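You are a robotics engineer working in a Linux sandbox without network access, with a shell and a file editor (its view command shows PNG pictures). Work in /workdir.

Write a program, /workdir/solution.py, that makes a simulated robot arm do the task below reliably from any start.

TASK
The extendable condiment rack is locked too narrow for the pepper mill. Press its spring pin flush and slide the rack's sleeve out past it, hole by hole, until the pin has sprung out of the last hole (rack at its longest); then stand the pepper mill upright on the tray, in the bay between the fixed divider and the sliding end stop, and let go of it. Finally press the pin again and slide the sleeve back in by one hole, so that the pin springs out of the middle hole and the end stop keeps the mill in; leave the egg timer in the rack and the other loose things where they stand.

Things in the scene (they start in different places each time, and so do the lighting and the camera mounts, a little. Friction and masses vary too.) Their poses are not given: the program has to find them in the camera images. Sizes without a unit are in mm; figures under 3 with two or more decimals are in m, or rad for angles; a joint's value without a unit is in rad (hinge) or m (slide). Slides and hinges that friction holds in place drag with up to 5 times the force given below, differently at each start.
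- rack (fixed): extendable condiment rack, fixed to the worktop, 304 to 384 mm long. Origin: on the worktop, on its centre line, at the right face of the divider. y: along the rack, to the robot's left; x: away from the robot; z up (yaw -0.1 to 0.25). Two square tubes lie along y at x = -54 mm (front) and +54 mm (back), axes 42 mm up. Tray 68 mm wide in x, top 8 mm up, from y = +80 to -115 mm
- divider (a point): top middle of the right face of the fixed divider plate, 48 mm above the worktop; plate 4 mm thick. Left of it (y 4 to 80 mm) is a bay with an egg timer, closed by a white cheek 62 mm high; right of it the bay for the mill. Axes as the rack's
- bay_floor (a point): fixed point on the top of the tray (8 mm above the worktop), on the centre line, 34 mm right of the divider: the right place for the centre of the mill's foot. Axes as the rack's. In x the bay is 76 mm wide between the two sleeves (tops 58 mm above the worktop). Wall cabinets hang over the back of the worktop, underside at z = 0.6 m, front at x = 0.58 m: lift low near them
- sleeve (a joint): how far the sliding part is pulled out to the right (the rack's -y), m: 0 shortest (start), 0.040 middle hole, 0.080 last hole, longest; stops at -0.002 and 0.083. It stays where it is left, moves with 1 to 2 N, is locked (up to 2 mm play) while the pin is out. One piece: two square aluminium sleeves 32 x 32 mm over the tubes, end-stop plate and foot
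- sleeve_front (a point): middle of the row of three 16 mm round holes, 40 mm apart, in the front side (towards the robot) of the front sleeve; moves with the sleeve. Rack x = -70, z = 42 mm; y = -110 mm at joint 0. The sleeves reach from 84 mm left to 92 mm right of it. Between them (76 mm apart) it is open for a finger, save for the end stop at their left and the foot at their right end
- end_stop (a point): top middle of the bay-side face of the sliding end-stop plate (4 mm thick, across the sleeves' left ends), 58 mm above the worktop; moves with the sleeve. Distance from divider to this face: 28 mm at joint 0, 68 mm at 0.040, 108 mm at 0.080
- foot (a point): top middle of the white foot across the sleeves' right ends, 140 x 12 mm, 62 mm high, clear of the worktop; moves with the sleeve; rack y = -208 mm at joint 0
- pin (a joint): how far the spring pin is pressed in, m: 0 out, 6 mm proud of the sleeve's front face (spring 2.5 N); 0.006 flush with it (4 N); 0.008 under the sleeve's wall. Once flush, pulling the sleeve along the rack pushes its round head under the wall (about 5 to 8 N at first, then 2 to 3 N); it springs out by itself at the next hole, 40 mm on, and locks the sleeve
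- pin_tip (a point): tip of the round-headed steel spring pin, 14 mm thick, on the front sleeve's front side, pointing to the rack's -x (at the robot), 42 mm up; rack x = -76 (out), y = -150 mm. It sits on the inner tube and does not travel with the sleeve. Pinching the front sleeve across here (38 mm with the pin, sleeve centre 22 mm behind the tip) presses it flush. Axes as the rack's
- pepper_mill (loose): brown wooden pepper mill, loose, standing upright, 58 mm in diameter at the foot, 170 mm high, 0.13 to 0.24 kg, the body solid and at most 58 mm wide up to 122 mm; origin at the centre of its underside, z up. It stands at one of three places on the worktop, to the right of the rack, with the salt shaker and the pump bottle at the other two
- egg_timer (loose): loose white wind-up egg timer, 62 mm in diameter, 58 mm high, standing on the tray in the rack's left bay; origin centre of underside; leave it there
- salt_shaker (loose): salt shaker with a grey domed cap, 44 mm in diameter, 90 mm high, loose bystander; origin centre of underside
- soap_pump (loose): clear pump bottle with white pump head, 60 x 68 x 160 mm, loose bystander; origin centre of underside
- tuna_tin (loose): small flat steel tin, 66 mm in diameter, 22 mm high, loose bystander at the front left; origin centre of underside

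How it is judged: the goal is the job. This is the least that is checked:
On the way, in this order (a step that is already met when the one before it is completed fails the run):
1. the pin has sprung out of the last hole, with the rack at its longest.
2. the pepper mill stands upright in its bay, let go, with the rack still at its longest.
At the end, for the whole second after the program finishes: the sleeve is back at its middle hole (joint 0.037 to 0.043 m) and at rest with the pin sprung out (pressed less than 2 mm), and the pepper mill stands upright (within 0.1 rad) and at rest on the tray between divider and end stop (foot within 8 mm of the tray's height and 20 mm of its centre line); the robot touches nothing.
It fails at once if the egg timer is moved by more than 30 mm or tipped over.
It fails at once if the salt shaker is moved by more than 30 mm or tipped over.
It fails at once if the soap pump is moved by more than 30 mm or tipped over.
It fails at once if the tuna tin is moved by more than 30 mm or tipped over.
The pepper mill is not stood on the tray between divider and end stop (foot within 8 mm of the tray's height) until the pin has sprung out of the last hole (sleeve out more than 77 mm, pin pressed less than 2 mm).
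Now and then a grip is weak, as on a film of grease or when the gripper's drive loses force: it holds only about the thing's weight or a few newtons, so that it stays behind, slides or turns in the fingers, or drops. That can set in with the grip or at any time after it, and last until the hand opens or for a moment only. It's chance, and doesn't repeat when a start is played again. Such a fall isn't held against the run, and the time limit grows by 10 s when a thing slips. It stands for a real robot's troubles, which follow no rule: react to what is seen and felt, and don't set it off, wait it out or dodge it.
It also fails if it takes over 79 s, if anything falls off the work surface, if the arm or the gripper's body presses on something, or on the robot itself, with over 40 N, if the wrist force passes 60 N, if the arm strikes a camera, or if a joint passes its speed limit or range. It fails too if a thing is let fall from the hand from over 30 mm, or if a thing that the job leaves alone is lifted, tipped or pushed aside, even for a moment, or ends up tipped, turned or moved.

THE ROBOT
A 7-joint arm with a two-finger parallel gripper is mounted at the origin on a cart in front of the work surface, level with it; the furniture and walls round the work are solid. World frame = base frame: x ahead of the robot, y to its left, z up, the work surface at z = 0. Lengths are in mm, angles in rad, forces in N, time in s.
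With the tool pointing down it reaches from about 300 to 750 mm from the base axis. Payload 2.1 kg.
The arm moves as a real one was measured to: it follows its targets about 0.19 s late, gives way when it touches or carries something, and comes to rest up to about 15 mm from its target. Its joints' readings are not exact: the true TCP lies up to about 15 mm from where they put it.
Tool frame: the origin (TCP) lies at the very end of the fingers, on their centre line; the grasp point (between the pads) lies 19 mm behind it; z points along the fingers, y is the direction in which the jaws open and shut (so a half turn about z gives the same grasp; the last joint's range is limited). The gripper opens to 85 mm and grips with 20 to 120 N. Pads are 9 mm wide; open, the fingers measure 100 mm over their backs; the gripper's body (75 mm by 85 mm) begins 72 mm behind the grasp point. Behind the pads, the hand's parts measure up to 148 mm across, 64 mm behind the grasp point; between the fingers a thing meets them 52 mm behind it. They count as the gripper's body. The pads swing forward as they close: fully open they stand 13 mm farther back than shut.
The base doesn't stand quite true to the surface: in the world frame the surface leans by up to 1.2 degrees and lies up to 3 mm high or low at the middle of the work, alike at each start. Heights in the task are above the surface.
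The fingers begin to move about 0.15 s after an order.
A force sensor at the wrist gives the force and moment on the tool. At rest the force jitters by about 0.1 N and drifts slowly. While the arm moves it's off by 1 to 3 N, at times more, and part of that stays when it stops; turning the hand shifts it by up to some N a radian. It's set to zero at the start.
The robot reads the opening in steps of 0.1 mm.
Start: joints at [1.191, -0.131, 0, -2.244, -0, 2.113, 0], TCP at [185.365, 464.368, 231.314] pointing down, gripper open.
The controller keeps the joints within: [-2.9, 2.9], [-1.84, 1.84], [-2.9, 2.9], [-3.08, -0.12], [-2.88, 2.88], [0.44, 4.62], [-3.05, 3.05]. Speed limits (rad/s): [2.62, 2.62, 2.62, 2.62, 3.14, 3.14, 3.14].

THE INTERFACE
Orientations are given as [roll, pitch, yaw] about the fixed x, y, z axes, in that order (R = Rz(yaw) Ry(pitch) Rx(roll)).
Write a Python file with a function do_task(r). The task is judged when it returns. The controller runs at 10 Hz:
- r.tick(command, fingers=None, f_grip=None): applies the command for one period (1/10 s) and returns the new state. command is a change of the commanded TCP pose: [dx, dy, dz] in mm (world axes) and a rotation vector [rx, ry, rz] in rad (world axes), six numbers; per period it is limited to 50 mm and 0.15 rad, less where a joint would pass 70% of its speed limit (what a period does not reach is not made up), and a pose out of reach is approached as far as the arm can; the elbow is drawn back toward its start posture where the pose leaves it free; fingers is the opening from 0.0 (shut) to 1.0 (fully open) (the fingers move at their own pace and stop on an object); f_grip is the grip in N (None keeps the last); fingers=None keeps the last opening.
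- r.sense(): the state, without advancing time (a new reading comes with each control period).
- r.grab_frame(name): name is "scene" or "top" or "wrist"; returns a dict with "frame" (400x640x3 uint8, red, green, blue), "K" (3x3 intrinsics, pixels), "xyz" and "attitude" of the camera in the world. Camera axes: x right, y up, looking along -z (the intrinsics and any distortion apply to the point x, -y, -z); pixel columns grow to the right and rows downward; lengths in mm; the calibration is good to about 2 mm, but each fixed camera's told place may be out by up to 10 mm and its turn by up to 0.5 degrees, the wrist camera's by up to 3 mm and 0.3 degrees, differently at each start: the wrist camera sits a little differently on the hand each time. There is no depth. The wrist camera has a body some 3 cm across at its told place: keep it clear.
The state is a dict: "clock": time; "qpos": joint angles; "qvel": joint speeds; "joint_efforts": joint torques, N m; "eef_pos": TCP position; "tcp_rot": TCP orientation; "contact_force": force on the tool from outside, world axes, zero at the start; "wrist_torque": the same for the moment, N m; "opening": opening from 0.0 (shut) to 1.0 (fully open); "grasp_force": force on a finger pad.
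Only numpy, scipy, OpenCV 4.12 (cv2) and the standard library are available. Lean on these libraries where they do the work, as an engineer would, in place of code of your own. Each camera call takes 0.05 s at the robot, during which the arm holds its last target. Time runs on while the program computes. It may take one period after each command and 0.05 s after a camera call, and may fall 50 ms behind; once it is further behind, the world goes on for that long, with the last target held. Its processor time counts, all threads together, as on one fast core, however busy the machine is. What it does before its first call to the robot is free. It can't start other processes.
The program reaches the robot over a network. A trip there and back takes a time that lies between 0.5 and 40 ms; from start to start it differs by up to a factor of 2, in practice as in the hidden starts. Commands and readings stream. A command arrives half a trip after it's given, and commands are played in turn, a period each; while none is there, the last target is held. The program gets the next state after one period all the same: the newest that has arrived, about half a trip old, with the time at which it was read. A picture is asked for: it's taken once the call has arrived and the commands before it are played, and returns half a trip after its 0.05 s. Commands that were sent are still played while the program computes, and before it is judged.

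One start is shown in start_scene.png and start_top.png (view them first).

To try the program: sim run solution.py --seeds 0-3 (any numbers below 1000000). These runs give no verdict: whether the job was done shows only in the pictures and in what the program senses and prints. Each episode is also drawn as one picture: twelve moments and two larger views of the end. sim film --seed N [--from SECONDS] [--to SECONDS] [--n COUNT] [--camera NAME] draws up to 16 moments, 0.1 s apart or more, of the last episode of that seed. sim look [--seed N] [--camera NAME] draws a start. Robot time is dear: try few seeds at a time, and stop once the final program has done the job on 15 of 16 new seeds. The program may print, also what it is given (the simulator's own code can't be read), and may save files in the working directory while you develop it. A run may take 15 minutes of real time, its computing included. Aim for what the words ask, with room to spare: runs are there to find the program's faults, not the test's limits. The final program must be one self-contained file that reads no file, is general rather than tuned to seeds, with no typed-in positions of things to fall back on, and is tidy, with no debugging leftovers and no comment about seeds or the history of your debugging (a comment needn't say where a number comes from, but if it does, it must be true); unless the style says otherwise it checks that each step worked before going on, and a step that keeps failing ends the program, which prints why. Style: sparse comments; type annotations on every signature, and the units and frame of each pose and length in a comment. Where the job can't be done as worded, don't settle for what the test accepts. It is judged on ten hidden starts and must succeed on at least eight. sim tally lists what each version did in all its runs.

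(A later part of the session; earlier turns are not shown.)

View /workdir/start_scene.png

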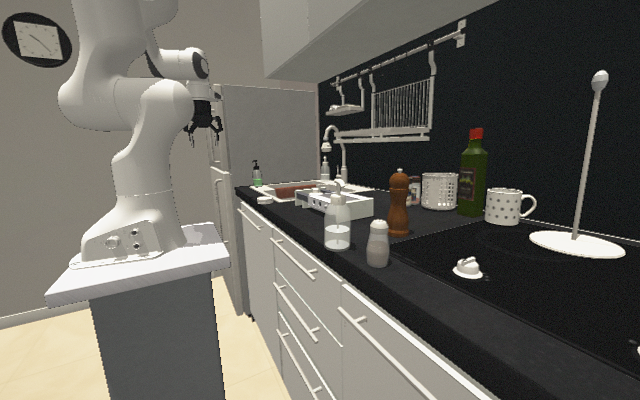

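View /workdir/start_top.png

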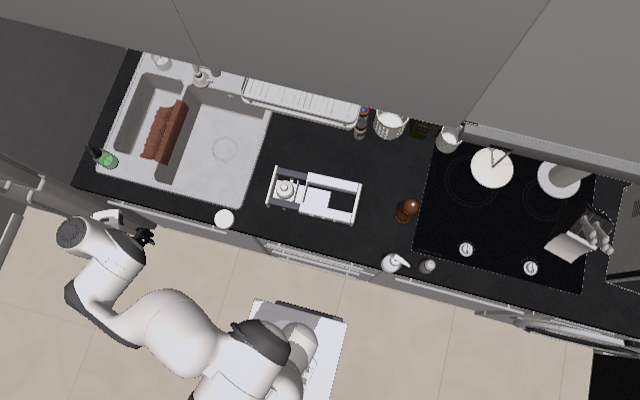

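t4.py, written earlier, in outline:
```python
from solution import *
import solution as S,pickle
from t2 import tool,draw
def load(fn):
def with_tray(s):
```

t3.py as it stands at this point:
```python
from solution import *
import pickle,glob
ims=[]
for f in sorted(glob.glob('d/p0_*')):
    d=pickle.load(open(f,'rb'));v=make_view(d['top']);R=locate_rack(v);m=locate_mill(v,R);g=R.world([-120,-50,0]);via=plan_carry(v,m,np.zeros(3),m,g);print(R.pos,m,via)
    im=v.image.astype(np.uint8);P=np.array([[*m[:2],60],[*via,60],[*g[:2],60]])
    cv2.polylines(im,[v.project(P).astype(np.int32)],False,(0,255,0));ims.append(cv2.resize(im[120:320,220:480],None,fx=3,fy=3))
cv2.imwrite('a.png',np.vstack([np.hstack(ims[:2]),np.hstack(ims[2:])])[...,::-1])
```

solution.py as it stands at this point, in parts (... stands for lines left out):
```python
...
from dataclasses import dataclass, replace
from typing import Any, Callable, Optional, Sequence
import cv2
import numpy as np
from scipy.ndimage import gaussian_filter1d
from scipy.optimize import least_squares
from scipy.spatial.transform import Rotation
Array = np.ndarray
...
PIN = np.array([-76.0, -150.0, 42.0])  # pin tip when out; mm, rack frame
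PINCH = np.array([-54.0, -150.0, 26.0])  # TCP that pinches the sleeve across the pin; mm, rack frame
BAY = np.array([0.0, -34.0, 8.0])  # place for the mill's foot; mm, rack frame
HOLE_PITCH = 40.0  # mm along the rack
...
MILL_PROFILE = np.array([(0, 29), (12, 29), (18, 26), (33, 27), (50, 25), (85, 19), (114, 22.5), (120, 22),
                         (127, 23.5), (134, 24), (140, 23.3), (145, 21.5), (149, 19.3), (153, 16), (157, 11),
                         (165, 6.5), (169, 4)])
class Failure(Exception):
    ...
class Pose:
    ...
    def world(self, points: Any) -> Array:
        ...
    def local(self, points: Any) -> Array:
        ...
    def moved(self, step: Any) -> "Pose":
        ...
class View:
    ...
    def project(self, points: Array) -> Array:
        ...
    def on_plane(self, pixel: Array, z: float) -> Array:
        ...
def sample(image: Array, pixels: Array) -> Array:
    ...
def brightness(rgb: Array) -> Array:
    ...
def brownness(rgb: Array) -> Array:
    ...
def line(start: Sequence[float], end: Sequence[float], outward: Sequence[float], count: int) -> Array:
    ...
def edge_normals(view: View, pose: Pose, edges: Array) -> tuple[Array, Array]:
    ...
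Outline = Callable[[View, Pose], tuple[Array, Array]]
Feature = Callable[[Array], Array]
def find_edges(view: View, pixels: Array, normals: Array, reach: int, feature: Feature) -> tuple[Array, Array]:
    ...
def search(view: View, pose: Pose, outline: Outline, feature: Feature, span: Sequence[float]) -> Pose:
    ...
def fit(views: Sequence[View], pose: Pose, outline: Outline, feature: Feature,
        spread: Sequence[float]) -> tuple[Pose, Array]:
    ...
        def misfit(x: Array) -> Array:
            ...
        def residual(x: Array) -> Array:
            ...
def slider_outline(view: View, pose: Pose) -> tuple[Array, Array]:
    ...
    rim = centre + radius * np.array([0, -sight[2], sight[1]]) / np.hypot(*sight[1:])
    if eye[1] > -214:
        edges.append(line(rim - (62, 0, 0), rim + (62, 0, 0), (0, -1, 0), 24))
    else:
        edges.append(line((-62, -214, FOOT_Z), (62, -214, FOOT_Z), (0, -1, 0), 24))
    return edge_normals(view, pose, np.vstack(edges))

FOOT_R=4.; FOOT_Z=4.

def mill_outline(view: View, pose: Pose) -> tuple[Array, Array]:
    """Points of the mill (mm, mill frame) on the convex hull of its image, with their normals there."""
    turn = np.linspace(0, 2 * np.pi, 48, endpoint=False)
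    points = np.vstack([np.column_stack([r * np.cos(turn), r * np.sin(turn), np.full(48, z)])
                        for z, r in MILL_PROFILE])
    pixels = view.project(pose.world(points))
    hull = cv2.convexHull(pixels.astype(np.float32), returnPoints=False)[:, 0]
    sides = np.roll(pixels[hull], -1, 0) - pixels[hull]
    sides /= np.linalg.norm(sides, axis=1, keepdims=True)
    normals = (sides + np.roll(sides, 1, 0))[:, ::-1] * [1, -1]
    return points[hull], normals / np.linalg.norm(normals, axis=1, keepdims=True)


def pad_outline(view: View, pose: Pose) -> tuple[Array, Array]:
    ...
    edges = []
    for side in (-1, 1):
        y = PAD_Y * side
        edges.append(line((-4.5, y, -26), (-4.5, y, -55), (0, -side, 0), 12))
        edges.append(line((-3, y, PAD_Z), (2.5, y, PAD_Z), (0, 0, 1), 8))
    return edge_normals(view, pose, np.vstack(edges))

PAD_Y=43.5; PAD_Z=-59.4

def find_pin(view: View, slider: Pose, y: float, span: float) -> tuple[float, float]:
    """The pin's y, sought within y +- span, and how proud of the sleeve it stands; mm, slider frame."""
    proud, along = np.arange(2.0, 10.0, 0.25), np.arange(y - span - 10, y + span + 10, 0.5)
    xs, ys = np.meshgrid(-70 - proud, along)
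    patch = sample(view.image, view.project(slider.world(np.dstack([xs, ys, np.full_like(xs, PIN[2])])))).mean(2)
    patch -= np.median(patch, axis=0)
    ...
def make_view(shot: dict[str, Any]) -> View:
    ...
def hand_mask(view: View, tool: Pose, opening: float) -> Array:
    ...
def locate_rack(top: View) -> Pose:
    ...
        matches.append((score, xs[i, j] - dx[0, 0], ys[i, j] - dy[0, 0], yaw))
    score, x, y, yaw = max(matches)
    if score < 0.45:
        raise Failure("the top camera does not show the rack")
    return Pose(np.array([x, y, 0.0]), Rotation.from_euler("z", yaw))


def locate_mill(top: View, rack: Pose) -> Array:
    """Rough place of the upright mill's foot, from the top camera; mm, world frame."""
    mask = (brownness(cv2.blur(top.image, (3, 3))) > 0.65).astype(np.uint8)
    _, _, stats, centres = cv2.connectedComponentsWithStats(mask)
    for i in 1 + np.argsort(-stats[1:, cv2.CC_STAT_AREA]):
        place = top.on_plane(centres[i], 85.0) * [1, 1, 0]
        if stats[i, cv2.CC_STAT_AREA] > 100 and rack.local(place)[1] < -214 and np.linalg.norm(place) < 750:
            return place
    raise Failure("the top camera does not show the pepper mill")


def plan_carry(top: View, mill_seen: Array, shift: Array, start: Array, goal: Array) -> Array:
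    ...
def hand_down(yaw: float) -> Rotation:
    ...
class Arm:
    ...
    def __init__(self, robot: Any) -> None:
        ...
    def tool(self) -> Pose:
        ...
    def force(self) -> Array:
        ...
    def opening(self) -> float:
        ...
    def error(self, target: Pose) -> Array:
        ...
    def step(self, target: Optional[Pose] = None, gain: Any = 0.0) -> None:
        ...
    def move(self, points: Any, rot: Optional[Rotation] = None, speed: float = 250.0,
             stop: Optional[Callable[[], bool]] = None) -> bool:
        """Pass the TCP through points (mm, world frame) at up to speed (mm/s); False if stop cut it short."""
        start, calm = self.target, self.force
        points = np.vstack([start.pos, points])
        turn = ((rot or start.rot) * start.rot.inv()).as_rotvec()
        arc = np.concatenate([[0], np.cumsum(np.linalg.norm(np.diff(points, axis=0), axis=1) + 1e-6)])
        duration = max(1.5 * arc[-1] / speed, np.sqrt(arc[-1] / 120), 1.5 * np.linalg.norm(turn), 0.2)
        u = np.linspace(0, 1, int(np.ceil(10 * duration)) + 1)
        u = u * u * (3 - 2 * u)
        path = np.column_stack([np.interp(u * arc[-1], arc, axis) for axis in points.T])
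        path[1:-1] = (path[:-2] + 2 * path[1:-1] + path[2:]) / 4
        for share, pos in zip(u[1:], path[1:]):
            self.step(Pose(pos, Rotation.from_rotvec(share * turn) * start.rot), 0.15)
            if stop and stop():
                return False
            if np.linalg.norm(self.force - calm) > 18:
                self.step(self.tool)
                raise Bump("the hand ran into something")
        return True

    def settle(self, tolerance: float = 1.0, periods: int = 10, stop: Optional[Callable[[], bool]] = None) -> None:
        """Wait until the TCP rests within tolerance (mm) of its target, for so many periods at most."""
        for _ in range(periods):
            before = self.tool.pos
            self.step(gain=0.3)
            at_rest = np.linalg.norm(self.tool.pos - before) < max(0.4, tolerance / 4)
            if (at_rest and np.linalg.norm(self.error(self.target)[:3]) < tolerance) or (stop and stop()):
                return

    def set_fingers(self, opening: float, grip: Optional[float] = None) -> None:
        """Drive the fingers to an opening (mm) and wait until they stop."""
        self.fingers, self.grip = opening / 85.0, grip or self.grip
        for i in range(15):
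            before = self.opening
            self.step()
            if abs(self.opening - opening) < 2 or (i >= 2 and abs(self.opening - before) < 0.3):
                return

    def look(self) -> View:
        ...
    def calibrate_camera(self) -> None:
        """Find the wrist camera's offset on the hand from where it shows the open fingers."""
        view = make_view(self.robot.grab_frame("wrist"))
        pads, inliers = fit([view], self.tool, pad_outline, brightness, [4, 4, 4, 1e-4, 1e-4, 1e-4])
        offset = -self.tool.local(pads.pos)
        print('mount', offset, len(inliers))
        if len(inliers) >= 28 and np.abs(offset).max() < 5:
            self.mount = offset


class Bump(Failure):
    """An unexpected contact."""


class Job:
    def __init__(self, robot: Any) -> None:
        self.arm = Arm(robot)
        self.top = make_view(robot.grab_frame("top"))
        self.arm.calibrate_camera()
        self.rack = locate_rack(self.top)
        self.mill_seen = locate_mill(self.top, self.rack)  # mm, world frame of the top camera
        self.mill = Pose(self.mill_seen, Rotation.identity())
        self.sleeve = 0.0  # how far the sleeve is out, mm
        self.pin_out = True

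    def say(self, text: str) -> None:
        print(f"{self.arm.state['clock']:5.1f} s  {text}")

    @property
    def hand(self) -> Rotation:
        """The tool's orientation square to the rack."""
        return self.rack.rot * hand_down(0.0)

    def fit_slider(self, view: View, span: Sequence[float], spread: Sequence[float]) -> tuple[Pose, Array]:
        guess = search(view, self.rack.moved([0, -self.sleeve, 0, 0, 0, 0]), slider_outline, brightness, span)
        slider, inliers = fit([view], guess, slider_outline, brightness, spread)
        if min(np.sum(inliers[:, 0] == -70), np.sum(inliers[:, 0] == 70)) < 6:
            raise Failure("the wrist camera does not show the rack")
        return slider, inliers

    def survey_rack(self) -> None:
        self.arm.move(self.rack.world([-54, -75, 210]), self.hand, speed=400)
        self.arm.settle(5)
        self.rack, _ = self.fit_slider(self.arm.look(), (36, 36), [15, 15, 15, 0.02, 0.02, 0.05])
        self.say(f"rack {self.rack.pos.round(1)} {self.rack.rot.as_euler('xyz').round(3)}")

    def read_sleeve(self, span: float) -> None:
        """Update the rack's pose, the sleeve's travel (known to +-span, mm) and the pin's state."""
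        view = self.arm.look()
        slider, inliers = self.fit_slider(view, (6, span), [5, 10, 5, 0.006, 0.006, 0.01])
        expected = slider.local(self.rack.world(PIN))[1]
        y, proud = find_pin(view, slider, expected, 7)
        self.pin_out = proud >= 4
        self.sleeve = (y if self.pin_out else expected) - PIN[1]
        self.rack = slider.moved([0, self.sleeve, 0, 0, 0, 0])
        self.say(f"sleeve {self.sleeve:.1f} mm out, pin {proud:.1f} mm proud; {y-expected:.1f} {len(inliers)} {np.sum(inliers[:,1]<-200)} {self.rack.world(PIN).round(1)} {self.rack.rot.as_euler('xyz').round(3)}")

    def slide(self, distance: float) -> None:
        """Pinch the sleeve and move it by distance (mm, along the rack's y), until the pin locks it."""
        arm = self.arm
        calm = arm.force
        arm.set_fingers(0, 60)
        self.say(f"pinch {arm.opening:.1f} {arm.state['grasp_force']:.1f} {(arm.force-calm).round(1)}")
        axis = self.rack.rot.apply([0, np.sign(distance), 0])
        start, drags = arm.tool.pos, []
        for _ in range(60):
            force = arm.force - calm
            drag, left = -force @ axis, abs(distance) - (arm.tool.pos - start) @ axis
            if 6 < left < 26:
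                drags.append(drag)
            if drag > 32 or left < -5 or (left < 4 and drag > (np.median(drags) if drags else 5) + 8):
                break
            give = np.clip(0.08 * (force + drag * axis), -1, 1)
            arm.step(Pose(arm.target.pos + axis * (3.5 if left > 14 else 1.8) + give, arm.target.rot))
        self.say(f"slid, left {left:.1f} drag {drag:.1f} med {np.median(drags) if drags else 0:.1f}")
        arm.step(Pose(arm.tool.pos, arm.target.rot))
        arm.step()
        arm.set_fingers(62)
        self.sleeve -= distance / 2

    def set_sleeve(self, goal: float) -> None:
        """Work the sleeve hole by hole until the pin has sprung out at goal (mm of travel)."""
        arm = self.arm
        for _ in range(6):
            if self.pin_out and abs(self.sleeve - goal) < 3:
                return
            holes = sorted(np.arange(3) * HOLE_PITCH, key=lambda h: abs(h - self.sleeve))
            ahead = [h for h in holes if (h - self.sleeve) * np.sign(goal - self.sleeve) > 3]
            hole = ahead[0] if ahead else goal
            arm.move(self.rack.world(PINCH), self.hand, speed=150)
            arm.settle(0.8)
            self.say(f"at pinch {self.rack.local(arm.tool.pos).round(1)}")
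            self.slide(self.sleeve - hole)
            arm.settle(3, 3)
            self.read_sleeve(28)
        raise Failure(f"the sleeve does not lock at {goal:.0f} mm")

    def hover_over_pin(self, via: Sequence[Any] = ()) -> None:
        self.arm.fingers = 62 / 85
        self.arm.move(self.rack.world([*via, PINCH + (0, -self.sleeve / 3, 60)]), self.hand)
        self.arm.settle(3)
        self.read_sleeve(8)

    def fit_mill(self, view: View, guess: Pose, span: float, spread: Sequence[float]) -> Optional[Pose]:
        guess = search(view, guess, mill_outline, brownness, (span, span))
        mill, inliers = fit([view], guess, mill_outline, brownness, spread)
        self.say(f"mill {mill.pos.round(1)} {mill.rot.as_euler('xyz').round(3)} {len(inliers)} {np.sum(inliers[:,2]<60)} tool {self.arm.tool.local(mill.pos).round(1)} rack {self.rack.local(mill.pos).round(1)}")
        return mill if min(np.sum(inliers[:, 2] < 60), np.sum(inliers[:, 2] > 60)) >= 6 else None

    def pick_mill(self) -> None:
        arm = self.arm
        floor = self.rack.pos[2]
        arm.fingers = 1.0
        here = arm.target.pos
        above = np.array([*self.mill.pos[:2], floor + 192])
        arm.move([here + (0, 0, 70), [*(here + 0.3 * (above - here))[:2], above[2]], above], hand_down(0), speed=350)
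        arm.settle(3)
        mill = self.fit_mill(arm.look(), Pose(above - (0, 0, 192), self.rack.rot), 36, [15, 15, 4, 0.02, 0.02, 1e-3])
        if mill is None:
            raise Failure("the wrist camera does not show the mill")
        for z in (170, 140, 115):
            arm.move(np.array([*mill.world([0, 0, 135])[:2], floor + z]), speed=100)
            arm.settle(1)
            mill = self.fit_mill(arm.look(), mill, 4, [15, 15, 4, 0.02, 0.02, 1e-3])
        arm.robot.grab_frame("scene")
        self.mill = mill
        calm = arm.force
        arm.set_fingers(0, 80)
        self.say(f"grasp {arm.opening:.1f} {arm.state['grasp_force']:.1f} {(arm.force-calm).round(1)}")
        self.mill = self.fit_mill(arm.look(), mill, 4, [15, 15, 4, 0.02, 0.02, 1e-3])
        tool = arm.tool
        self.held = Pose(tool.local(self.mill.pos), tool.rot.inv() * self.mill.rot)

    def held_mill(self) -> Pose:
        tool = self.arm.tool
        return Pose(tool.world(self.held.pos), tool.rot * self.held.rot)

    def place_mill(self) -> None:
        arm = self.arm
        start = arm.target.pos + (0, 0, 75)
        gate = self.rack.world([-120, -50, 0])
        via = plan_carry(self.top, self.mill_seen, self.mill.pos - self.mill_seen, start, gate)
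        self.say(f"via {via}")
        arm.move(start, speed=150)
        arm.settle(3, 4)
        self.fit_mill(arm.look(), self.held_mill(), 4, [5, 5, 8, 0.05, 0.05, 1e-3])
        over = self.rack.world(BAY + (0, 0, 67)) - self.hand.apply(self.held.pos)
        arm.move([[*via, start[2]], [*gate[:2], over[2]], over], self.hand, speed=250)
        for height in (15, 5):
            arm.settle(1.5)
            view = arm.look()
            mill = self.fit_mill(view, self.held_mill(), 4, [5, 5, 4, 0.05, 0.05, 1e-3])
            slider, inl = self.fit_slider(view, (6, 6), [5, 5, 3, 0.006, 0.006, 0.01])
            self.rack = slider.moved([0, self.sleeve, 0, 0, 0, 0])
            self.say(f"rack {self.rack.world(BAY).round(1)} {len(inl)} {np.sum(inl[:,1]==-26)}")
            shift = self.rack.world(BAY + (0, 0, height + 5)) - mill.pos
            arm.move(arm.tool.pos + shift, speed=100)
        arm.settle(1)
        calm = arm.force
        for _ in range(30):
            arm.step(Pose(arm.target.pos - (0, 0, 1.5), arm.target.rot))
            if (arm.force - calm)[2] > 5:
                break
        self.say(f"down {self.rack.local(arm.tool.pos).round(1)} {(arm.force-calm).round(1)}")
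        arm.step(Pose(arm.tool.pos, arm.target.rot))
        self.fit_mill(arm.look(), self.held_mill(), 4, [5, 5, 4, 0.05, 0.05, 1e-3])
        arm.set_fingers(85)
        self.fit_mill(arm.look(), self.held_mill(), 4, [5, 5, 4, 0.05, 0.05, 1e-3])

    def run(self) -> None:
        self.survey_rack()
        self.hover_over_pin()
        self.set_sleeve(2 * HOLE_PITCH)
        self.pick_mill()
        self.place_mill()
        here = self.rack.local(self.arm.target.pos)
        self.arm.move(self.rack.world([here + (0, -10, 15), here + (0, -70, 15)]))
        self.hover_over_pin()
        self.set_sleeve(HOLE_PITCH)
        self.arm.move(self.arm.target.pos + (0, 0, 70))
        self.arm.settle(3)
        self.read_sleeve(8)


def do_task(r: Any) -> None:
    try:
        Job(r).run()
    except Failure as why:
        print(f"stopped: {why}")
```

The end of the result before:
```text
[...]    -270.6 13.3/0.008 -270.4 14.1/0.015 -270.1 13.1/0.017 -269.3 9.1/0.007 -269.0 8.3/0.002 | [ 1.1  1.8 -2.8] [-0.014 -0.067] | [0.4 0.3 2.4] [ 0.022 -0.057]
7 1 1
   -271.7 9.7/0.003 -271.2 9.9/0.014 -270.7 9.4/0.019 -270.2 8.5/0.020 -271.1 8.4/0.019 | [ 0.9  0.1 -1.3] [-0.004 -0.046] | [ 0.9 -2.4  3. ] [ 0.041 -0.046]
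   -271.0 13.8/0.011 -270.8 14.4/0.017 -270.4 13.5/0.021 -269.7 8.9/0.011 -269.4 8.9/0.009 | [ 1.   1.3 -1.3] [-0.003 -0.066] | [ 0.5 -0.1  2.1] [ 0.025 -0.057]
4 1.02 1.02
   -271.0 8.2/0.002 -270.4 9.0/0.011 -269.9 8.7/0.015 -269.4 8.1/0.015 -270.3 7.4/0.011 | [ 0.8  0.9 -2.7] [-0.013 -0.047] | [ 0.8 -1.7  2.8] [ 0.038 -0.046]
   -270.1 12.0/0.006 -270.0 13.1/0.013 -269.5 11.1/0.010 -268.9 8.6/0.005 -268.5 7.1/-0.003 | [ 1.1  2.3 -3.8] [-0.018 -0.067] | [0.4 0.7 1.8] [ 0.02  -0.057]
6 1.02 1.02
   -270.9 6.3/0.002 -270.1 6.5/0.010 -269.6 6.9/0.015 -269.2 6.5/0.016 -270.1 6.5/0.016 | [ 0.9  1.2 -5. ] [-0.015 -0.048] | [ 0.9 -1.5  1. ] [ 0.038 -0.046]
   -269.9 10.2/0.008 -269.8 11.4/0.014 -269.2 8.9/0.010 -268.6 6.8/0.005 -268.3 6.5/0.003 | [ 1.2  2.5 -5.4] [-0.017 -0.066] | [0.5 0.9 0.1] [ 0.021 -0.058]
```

```bash
cd /workdir; cat > t6.py <<'E'
from t4 import *
from scipy.optimize import least_squares as ls
P0=S.MILL_PROFILE.copy()
data=[(load('d/r_15004_6475.pkl'),(541.9,129.3,14),(396,-271)),(load('d/r_15417_7409.pkl'),(516,85.5,14.3),(404,-271))]
def prof(g):
    zc,r,c,rf,p=g
    a=np.radians([-25,0,12,24,36,48,62])
    return np.array([(0,rf),(12,rf),(33,26.5),(85,19),(118,22.3)]+[(zc+c*np.sin(t),r*np.cos(t)**p) for t in a]+[(165,6)])
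g=np.array([137,24,23,29,1.]);items=[]
for V,B,M0 in data:
    ks=sorted(V)
    items.append(([V[k] for k in ks[5:10]],Pose(np.array([*M0,10.]),Rotation.from_euler('xyz',[-.015,-.05,0])),[20,20,20,.02,.2,.001]))
    items.append(([V[ks[14]]],Pose(np.array(B),Rotation.from_euler('xyz',[-.022,-.045,0])),[20,20,.5,.002,.02,.001]))
X=np.zeros((4,6))
for it in range(5):
    S.MILL_PROFILE=prof(g);obs=[]
    for i,(vs,P,sp) in enumerate(items):
        for v in vs:
            Q=P.moved(X[i]);pts,n=mill_outline(v,Q);px=v.project(Q.world(pts));off,ok=find_edges(v,px,n,7 if it<2 else 3,brownness)
            ring=np.abs(pts[:,2:]-S.MILL_PROFILE[:,0]).argmin(1);d=pts[:,:2]/np.linalg.norm(pts[:,:2],axis=1,keepdims=True)
            obs.append((i,v,ring[ok],d[ok],n[ok],(np.sum(px*n,1)+off)[ok]))
    def res(x):
        pr=prof(x[:5]);Y=x[5:].reshape(4,6);o=[]
        for i,v,ring,d,n,t in obs:
            p=np.column_stack([d*pr[ring,1:],pr[ring,0]]);o.append(np.sum(v.project(items[i][1].moved(Y[i]).world(p))*n,1)-t)
        return np.concatenate(o+[(Y/[s for _,_,s in items]).ravel(),(x[:5]-[137,24,23,29,1])/[3,1,3,.3,.5]])
    r=ls(res,np.r_[g,X.ravel()],loss='soft_l1',f_scale=.5,x_scale='jac');g=r.x[:5];X=r.x[5:].reshape(4,6);print(g,np.median(abs(r.fun)))
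print(X,prof(g).round(1).tolist())
S.MILL_PROFILE=prof(g)
for V,B,M0 in data:
        ks=sorted(V);o=[]
        for k in ks[5:10]:
            Q,inl=fit([V[k]],Pose(np.array([*M0,10.]),Rotation.from_euler('xyz',[-.01,-.05,0])),mill_outline,brownness,[20,20,50,.2,.2,.001]);o.append('%.1f %.1f/%.3f'%(Q.pos[1],Q.pos[2],Q.rot.as_euler('xyz')[0]))
        for k in ks[13:15]:
            Q,inl=fit([V[k]],Pose(np.array(B),Rotation.from_euler('xyz',[-.01,-.05,0])),mill_outline,brownness,[20,20,50,.2,.2,.001]);o.append('| %s %s'%((Q.pos-B).round(1),Q.rot.as_euler('xyz')[:2]))
        print('  ',*o)
E
python3 t6.py
```

```text
[129.618  25.062  23.105  28.692   0.937] 0.2877542639749322
[131.797  25.113  21.352  28.845   0.843] 0.355160361113235
[133.367  24.984  20.149  28.81    0.795] 0.32256217315404
[133.79   25.078  20.701  28.856   0.801] 0.32460321649737267
[135.027  24.944  19.177  28.896   0.721] 0.324736294150064
[[ 0.859 -0.197 -0.199  0.013 -0.001  0.   ]
 [ 1.027 -2.525  0.222  0.028 -0.006  0.   ]
 [ 0.011  0.613  1.282  0.008 -0.001  0.   ]
 [ 0.605 -0.264  0.189  0.014 -0.014  0.   ]] [[0.0, 28.9], [12.0, 28.9], [33.0, 26.5], [85.0, 19.0], [118.0, 22.3], [126.9, 23.2], [135.0, 24.9], [139.0, 24.6], [142.8, 23.4], [146.3, 21.4], [149.3, 18.7], [152.0, 14.5], [165.0, 6.0]]
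   -271.8 7.2/-0.012 -271.2 8.3/-0.006 -270.7 8.5/-0.005 -270.4 8.8/-0.004 -271.3 8.8/-0.004 | [ 0.9 -0.3 -0.3] [-0.026 -0.048] | [ 0.9 -2.6  3.1] [ 0.02 -0.05]
   -271.0 11.8/-0.008 -270.8 12.4/-0.005 -270.6 13.0/-0.001 -269.9 9.2/-0.016 -269.7 10.1/-0.011 | [ 1.   1.  -1.2] [-0.029 -0.068] | [ 0.5 -0.2  1.7] [-0.    -0.058]
```

```bash
cd /workdir; python3 - <<'E'
import re
v=open('vis.py').read()
v=re.sub(r"MILL_PROFILE = np.array\(.*?\]\)\n", """MILL_PROFILE = np.array([(0, 29), (12, 29), (33, 26.5), (85, 19), (118, 22.3), (127, 23.4), (135, 24.7),
                         (139, 24.5), (143, 23.3), (146.5, 21.3), (150, 18.3), (153, 14.5), (165, 6)])
HEAD = np.array([0.0, 0.0, 135.0])  # centre of the mill's head; mm, mill frame
GRASP_HEIGHT = 108.0  # TCP above the mill's foot, mm
CLEAR_HEIGHT = 192.0  # TCP above the worktop: over the mill and the bottle, under the cabinets; mm
CARRY_HEIGHT = 78.0  # the carried mill's foot above the worktop, mm
""",v,1,re.S)
v=v.replace("FOOT_R=4.; FOOT_Z=4.\n","").replace("FOOT_R","4.0").replace("FOOT_Z","4")
v=v.replace("PAD_Y=43.5; PAD_Z=-59.4\n","").replace("PAD_Y","43.5").replace("PAD_Z","-59.4")
v=v.replace('''def mill_outline(''','''
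def closed_rack_outline(view: View, pose: Pose) -> tuple[Array, Array]:
    """The sliding part's edges and lower ones that reveal the rack's tilt, seen from the front; mm, rack frame."""
    lower = np.vstack([line((34, -45, 8), (34, -110, 8), (1, 0, 0), 12),
                       line((-28, -115, 8), (28, -115, 8), (0, -1, 0), 10),
                       line((38, -125, 26), (38, -190, 26), (-1, 0, 0), 12)])
    points, normals = zip(slider_outline(view, pose), edge_normals(view, pose, lower))
    return np.vstack(points), np.vstack(normals)


def mill_outline(''')
open('vis.py','w').write(v)
c=open('ctl.py').read()
a=c.index("def locate_mill");b=c.index("class Arm")
c=c[:a]+'''def locate_mill(view: View, rack: Pose, wanted: Callable[[Array], bool]) -> Optional[Array]:
    """Rough place of the upright mill's foot (mm, world frame): the largest brown patch at a wanted place."""
    mask = (brownness(cv2.blur(view.image, (3, 3))) * view.clear > 0.6).astype(np.uint8)
    _, _, stats, centres = cv2.connectedComponentsWithStats(mask)
    for i in 1 + np.argsort(-stats[1:, cv2.CC_STAT_AREA]):
        place = view.on_plane(centres[i], rack.pos[2] + 85) - (0, 0, 85)
        if stats[i, cv2.CC_STAT_AREA] > 100 and wanted(place):
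            return place
    return None


def obstacle_points(top: View, rack: Pose, mill: Array) -> Array:
    """Light things near the rack, save it and the mill (foot at mill): bystanders and the worktop's edge.

    Rows of (x, y); mm, world frame.
    """
    grid = rack.world(np.mgrid[-350:200:3.0, -700:100:3.0, 60:61][..., 0].transpose(1, 2, 0))
    plan = sample(top.image, top.project(grid)).mean(2)
    light = cv2.morphologyEx((plan > 75).astype(np.uint8), cv2.MORPH_OPEN, np.ones((3, 3))) > 0
    local = rack.local(grid)
    light &= (np.abs(local[..., 0]) > 90) | (local[..., 1] < -230)
    light &= np.linalg.norm(grid[..., :2] - mill[:2], axis=2) > 52
    return grid[light][:, :2]


def plan_carry(obstacles: Array, rack: Pose, start: Array, goal: Array) -> Array:
    """The via point (x, y) for a short way wide of the obstacles and little over the rack; mm, world frame."""
    cell = 3.0  # mm
    low, high = np.minimum(start, goal)[:2] - 160, np.maximum(start, goal)[:2] + 160
    grid = np.mgrid[low[0]:high[0]:cell, low[1]:high[1]:cell].transpose(1, 2, 0)
    taken = np.histogram2d(*obstacles.T, bins=grid.shape[:2], range=np.column_stack([low, high]))[0]
    room = cv2.distanceTransform((taken == 0).astype(np.uint8), cv2.DIST_L2, 5) * cell
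    local = rack.local(np.dstack([grid, np.zeros(grid.shape[:2])]))
    over_rack = (np.abs(local[..., 0]) < 100) & (local[..., 1] > -325)
    toll = 1 + 2.0 * over_rack + (np.maximum(70 - room, 0) / 10) ** 3
    vias = grid[15:-15:3, 15:-15:3].reshape(-1, 1, 2)
    u = np.linspace(0, 1, 30)[:, None]
    paths = np.concatenate([start[:2] + u * (vias - start[:2]), vias + u * (goal[:2] - vias)], 1)
    length = np.linalg.norm(np.diff(paths, axis=1), axis=2)
    cost = np.sum(length * sample(toll.astype(np.float32), ((paths[:, 1:] - low) / cell)[..., ::-1]), 1)
    return vias[cost.argmin(), 0]


'''+c[b:]
c=c.replace('''class Bump(Failure):
    """An unexpected contact."""


''','')
a=c.index("    def settle");b=c.index("    def set_fingers")
c=c[:a]+'''    def settle(self, tolerance: Any, periods: int = 10, stop: Optional[Callable[[], bool]] = None) -> bool:
        """Wait up to so many periods for the TCP to rest within tolerance (mm, tool axes); False if stopped."""
        for _ in range(periods):
            before = self.tool.pos
            self.step(gain=0.3)
            if stop and stop():
                return False
            error, drift = np.abs(self.tool.local([self.target.pos, before]))
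            if np.all(error < tolerance) and np.all(drift < np.multiply(tolerance, 0.3)):
                break
        return True

    def halt(self) -> None:
        """Aim at where the tool is now, which also takes the load off whatever it touches."""
        self.past = [self.tool] * 2
        self.step(Pose(self.tool.pos, self.target.rot))

'''+c[b:]
c=c.replace('''                self.step(self.tool)
                raise Bump("the hand ran into something")''','''                self.halt()
                raise Failure("the hand ran into something")''')
c=c[:c.index("class Job")]+'''class Job:
    def __init__(self, robot: Any) -> None:
        self.arm = Arm(robot)
        top = make_view(robot.grab_frame("top"))
        self.arm.calibrate_camera()
        self.rack = locate_rack(top)
        place = locate_mill(top, self.rack, lambda p: self.rack.local(p)[1] < -214 and np.linalg.norm(p) < 750)
        if place is None:
            raise Failure("the top camera does not show the pepper mill")
        self.mill = Pose(place, Rotation.identity())
        self.obstacles = obstacle_points(top, self.rack, place)  # mm, world frame
        self.sleeve = 0.0  # how far the sleeve is out, mm
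        self.pin_out = True
        self.held = self.mill  # while gripped: the mill in the tool frame, mm
        self.width = 0.0  # the fingers' opening on the mill, mm

    def say(self, text: str) -> None:
        print(f"{self.arm.state['clock']:5.1f} s  {text}")

    @property
    def hand(self) -> Rotation:
        """Fingers down, jaws across the rack, wrist camera on the side away from the bay."""
        return self.rack.rot * Rotation.from_euler("xyz", [np.pi, 0, np.pi / 2])

    @property
    def slider(self) -> Pose:
        """The rack frame carried along with the sleeve."""
        return self.rack.moved([0, -self.sleeve, 0, 0, 0, 0])

    def survey_rack(self) -> None:
        self.arm.move(self.rack.world([-54, -75, 210]), self.hand, speed=400)
        self.arm.settle(6)
        view = self.arm.look()
        guess = search(view, self.rack, slider_outline, brightness, (36, 36))
        guess, _ = fit([view], guess, slider_outline, brightness, [15, 15, 15, 0.01, 0.01, 0.05])
        self.rack, inliers = fit([view], guess, closed_rack_outline, brightness, [15, 15, 15, 0.03, 0.03, 0.05])
        self.say(f"rack {self.rack.pos.round(1)} {self.rack.rot.as_euler('xyz').round(3)} {len(inliers)}")  #DBG
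        if len(inliers) < 60:
            raise Failure("the wrist camera does not show the rack")

    def read_sleeve(self, least: float, most: float, via: Sequence[Any] = ()) -> None:
        """From above the pin, update the rack's pose, the pin's state and the sleeve's travel.

        The travel lies between least and most (mm). The hand passes the via points (mm, rack frame).
        """
        arm = self.arm
        arm.move(self.rack.world([*via, (PINCH[0], -125 - most / 2, 92)]), self.hand)
        arm.settle(5)
        self.sleeve = (least + most) / 2
        for _ in range(3):
            view = arm.look()
            guess = search(view, self.slider, slider_outline, brightness, (6, (most - least) / 2 + 8))
            slider, inliers = fit([view], guess, slider_outline, brightness, [5, 10, 5, 0.01, 0.01, 0.01])
            if min(np.sum(inliers[:, 0] == -70), np.sum(inliers[:, 0] == 70), np.sum(inliers[:, 1] < -200)) >= 6:
                break
            arm.move(arm.target.pos + (0, 0, 15))
            arm.settle(5)
        else:
            raise Failure("the wrist camera does not show the sleeve")
        expected = slider.local(self.rack.world(PIN))[1]
        y, proud = find_pin(view, slider, expected, 7)
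        self.pin_out = proud >= 4
        self.sleeve = (y if self.pin_out else expected) - PIN[1]
        self.rack = slider.moved([0, self.sleeve, 0, 0, 0, 0])
        self.say(f"sleeve out by {self.sleeve:.1f} mm, pin {proud:.1f} mm proud")
        self.say(f"   {y-expected:.1f} {len(inliers)} {np.sum(inliers[:,1]<-200)} {self.rack.world(PIN).round(1)} {self.rack.rot.as_euler('xyz').round(3)}")  #DBG

    def slide(self, distance: float) -> None:
        """Pinch the sleeve, move it about distance (mm, outwards) until the pin locks it, and let go."""
        arm = self.arm
        calm = arm.force
        arm.set_fingers(0, 60)
        self.say(f"   pinch {arm.opening:.1f} {arm.state['grasp_force']:.1f} {(arm.force-calm).round(1)}")  #DBG
        axis = self.rack.rot.apply([0, -np.copysign(1, distance), 0])
        start, gone, drags = arm.tool.pos, [], [3.0]
        for _ in range(60):
            force = arm.force - calm
            drag = -force @ axis
            gone.append((arm.tool.pos - start) @ axis)
            left = abs(distance) - gone[-1]
            stalled = len(gone) > 3 and gone[-1] - gone[-4] < 0.6
            if left > 5 and gone[-1] > 8 and not stalled:
                drags.append(drag)
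            if drag > 28 or left < -6 or (left < 5 and stalled and drag > np.median(drags) + 5):
                break
            give = np.clip(0.08 * (force + drag * axis), -1, 1)
            arm.step(Pose(arm.target.pos + axis * (4.0 if left > 14 else 2.0) + give, arm.target.rot))
        self.say(f"   slid, left {left:.1f} drag {drag:.1f} med {np.median(drags):.1f}")  #DBG
        arm.halt()
        arm.step()
        arm.set_fingers(62)

    def set_sleeve(self, goal: float) -> None:
        """Work the sleeve hole by hole until the pin has sprung out at goal (mm of travel)."""
        arm, tries = self.arm, 0
        while not (self.pin_out and abs(self.sleeve - goal) < 5):
            tries += 1
            if tries > 5:
                raise Failure(f"the pin does not lock the sleeve at {goal:.0f} mm")
            if self.pin_out:
                hole = HOLE_PITCH * (round(self.sleeve / HOLE_PITCH) + np.sign(goal - self.sleeve))
                pinch = PINCH
            else:
                # Between holes: pinch the plain wall beside the hole, so that the pin can spring out.
                hole = min(goal, HOLE_PITCH * max(1, np.ceil(self.sleeve / HOLE_PITCH)))
                pinch = PINCH + (0, hole - self.sleeve - HOLE_PITCH / 2, 0)
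            arm.fingers = 62 / 85
            arm.move(self.rack.world(pinch), self.hand, speed=150)
            arm.settle((1.2, 2.0, 4.0), 15)
            self.say(f"   at pinch {self.rack.local(arm.tool.pos).round(1)}")  #DBG
            self.slide(hole - self.sleeve)
            self.read_sleeve(min(hole, self.sleeve), max(hole, self.sleeve))

    def fit_mill(self, view: View, guess: Pose, span: float, spread: Sequence[float]) -> Optional[Pose]:
        """The mill near guess: within span (mm) sideways, and as for fit; None if it is not there."""
        guess = search(view, guess, mill_outline, brownness, (span, span))
        mill, inliers = fit([view], guess, mill_outline, brownness, spread)
        self.say(f"   mill {mill.pos.round(1)} {(self.rack.rot.inv()*mill.rot).as_euler('xyz').round(3)} {len(inliers)} {np.sum(inliers[:,2]<60)} tool {self.arm.tool.local(mill.pos).round(1)} rack {self.rack.local(mill.pos).round(1)}")  #DBG
        return mill if min(np.sum(inliers[:, 2] < 60), np.sum(inliers[:, 2] > 60)) >= 9 else None

    def find_mill(self) -> None:
        """Look for the standing mill from above, around where it was last known."""
        arm = self.arm
        arm.fingers = 1.0
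        place = np.array([*self.mill.pos[:2], self.rack.pos[2]])
        for _ in range(3):
            here, above = arm.target.pos, place + (0, 0, CLEAR_HEIGHT)
            arm.move([[*(here + 0.2 * (above - here))[:2], above[2]], above], self.hand, speed=350)
            arm.settle(6)
            view = arm.look()
            seen = locate_mill(view, self.rack, lambda p: np.linalg.norm(p - place) < 250)
            if seen is None:
                break
            mill = self.fit_mill(view, Pose(seen, self.rack.rot), 30, [15, 15, 6, 0.02, 0.02, 1e-3])
            if mill:
                self.mill = mill
                return
            place = seen
        raise Failure("the mill is not standing where the wrist camera can see it")

    def held_mill(self) -> Pose:
        tool = self.arm.tool
        return Pose(tool.world(self.held.pos), tool.rot * self.held.rot)

    def hold(self, mill: Pose) -> None:
        tool = self.arm.tool
        self.held = Pose(tool.local(mill.pos), tool.rot.inv() * mill.rot)

    def grasp_mill(self) -> bool:
        arm = self.arm
        for look in range(3):
            grasp = self.mill.world(HEAD) + self.hand.apply([0, 0, HEAD[2] - GRASP_HEIGHT])
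            if look and np.all(np.abs(arm.tool.local(grasp)) < (2.5, 3.5, 5)):
                break
            arm.move(grasp, self.hand, speed=150)
            arm.settle((1.5, 2.5, 4.0))
            self.mill = self.fit_mill(arm.look(), self.mill, 4, [15, 15, 4, 0.02, 0.02, 1e-3]) or self.mill
        arm.set_fingers(0, 80)
        self.width = arm.opening
        self.hold(self.mill)
        self.say(f"   grasp {arm.opening:.1f} {arm.state['grasp_force']:.1f}")  #DBG
        return 38 < self.width < 52

    def slipping(self) -> bool:
        return abs(self.arm.opening - self.width) > 2

    def check_held(self, view: View) -> bool:
        mill = self.fit_mill(view, self.held_mill(), 6, [5, 5, 10, 0.06, 0.06, 1e-3])
        if mill:
            self.hold(mill)
        return mill is not None and not self.slipping()

    def tcp_for(self, foot: Any) -> Array:
        """The TCP (mm, world frame) that puts the held mill's foot at foot (mm, rack frame)."""
        return self.rack.world(foot) - self.arm.tool.rot.apply(self.held.pos)

    def carry_to_bay(self) -> bool:
        """Bring the held mill to just above its place in the bay; False as soon as it slips."""
        arm, slip = self.arm, self.slipping
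        x, y, _ = self.rack.local(self.mill.pos)
        if np.hypot(x - BAY[0], y - BAY[1]) > 25:
            lifted = arm.target.pos + (0, 0, CARRY_HEIGHT)
            path = [lifted]
            if np.hypot(x - BAY[0], y - BAY[1]) > 150:
                gate = self.tcp_for((-115, -70, CARRY_HEIGHT))
                path = [[*plan_carry(self.obstacles, self.rack, lifted, gate), (lifted[2] + gate[2]) / 2], gate]
                self.say(f"   via {path}")  #DBG
                if not (arm.move(lifted, speed=150, stop=slip) and arm.settle(10, 2, slip)):
                    return False
            if not (arm.move(path, stop=slip) and arm.settle(10, 2, slip) and self.check_held(arm.look())):
                return False
            if not (arm.move(self.tcp_for((*BAY[:2], CARRY_HEIGHT)), stop=slip) and arm.settle(4, 8, slip)):
                return False
        for height in (20, 8):
            view = arm.look()
            if not self.check_held(view):
                return False
            slider, inliers = fit([view], self.slider, slider_outline, brightness, [4, 4, 2, 0.003, 0.003, 0.005])
            if np.sum(inliers[:, 1] == -26) >= 4:
                self.rack = slider.moved([0, self.sleeve, 0, 0, 0, 0])
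            self.say(f"   bay {self.rack.world(BAY).round(1)} {len(inliers)} {np.sum(inliers[:,1]==-26)}")  #DBG
            upright = Rotation.align_vectors(self.rack.rot.apply([0, 0, 1]), self.held_mill().rot.apply([0, 0, 1]))[0]
            rot = upright * arm.tool.rot if upright.magnitude() > 0.05 else arm.target.rot
            tcp = self.rack.world(BAY + (0, 0, height)) - rot.apply(self.held.pos)
            if not (arm.move(tcp, rot, 100, slip) and arm.settle((1.5, 2.5, 4.0), 8, slip)):
                return False
        return True

    def set_down(self) -> None:
        """Lower whatever is still between the fingers until it stands, and let go."""
        arm = self.arm
        arm.halt()
        calm = arm.force
        for _ in range(50):
            height = self.rack.local(arm.tool.pos)[2] - GRASP_HEIGHT
            if arm.opening < 3 or (arm.force - calm)[2] > 4 or height < -6:
                break
            arm.step(Pose(arm.target.pos - (0, 0, 6.0 if height > 35 else 2.0), arm.target.rot))
        self.say(f"   down {self.rack.local(arm.tool.pos).round(1)} {(arm.force-calm).round(1)}")  #DBG
        self.mill = self.held_mill()
        arm.halt()
        arm.set_fingers(85)

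    def mill_in_bay(self) -> bool:
        """Whether the wrist camera shows the mill standing at its place."""
        guess = Pose(self.rack.world(BAY), self.rack.rot)
        mill = self.fit_mill(self.arm.look(), guess, 14, [15, 15, 4, 0.02, 0.02, 1e-3])
        if mill is None:
            return False
        self.mill = mill
        upright = (self.rack.rot.inv() * mill.rot).apply([0, 0, 1])[2] > np.cos(0.08)
        return bool(upright and np.all(np.abs(self.rack.local(mill.pos) - BAY) < (10, 6, 8)))

    def move_mill(self) -> None:
        seen_from_top = self.mill.pos
        self.find_mill()
        self.obstacles += (self.mill.pos - seen_from_top)[:2]
        for _ in range(4):
            if not (self.grasp_mill() and self.carry_to_bay()):
                self.say("the mill slipped")
            self.set_down()
            if self.mill_in_bay():
                return self.say("the mill stands in its bay")
            self.find_mill()
        raise Failure("the mill could not be stood in its bay")

    def run(self) -> None:
        self.survey_rack()
        self.read_sleeve(0, 0)
        self.set_sleeve(2 * HOLE_PITCH)
        self.move_mill()
        x, y, z = self.rack.local(self.arm.target.pos)
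        self.read_sleeve(self.sleeve, self.sleeve, [(x, y - 10, z + 12), (x, y - 70, z + 12)])
        self.set_sleeve(HOLE_PITCH)
        self.arm.fingers = 1.0
        self.arm.move(self.rack.world([(-30, -130, 150), (0, -70, 185)]))
        self.arm.settle(6)
        if not self.mill_in_bay():
            raise Failure("the mill does not stand in its place after closing the rack")
        self.say("done")


def do_task(r: Any) -> None:
    try:
        Job(r).run()
    except Failure as why:
        print(f"stopped: {why}")
'''
c=c.replace("print('mount', offset, len(inliers))","print('mount', offset, len(inliers))  #DBG")
open('ctl.py','w').write(c)
E
cat > build.sh <<'E'
cat vis.py ctl.py | grep -v '#DBG' > solution.py
(echo "import numpy; numpy.set_printoptions(suppress=True,precision=3)"; cat vis.py ctl.py harness.txt) > dev.py
E
sh build.sh; cat > t3.py <<'E'
from solution import *
import pickle,glob,time,sys
from scipy.spatial import cKDTree
ims=[]
T=[pickle.load(open(f,'rb'))['top'] for f in sorted(glob.glob('d/p0_*'))] if len(sys.argv)<2 else [pickle.load(open(f,'rb'))[1][0][1] for f in sys.argv[1:]]
for f in T:
    t=time.process_time();v=make_view(f);R=locate_rack(v);m=locate_mill(v,R,lambda p:R.local(p)[1]<-214 and np.linalg.norm(p)<750);g=R.world([-115,-70,0]);O=obstacle_points(v,R,m);t1=time.process_time();via=plan_carry(O,R,m,g)
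    P=np.array([[*m[:2],60],[*via,60],[*g[:2],60]]);path=np.vstack([np.linspace(P[0],P[1],30),np.linspace(P[1],P[2],60)])[:,:2]
    print(R.pos,m.round(),via.round(),cKDTree(O).query(path)[0].min().round(),round(t1-t,2),round(time.process_time()-t1,2),np.median(v.image[215:235,330:370]))
    im=v.image.astype(np.uint8);u=v.project(np.c_[O,np.full(len(O),60)]).round().astype(int);im[u[:,1].clip(0,399),u[:,0].clip(0,639),2]=0
    cv2.polylines(im,[v.project(P).astype(np.int32)],False,(0,255,0));ims.append(cv2.resize(im[140:300,250:470],None,fx=2,fy=2))
while len(ims)%4: ims.append(ims[0]*0)
cv2.imwrite('a.png',np.vstack([np.hstack(ims[i:i+4]) for i in range(0,len(ims),4)])[...,::-1])
E
python3 t3.py
```

View /workdir/a.png

```text
[536. 127.   0.] [ 398. -362.    0.] [ 490. -315.] 45.0 0.08 0.03 43.0
[512. 178.   0.] [ 379. -249.    0.] [ 399. -247.] 52.0 0.1 0.03 40.0
[521. 133.   0.] [ 540. -250.    0.] [413. -68.] 56.0 0.1 0.05 41.0
[503. 118.   0.] [ 394. -269.    0.] [ 432. -186.] 54.0 0.1 0.02 41.0
<stdin>:3: DeprecationWarning: 'count' is passed as positional argument
```

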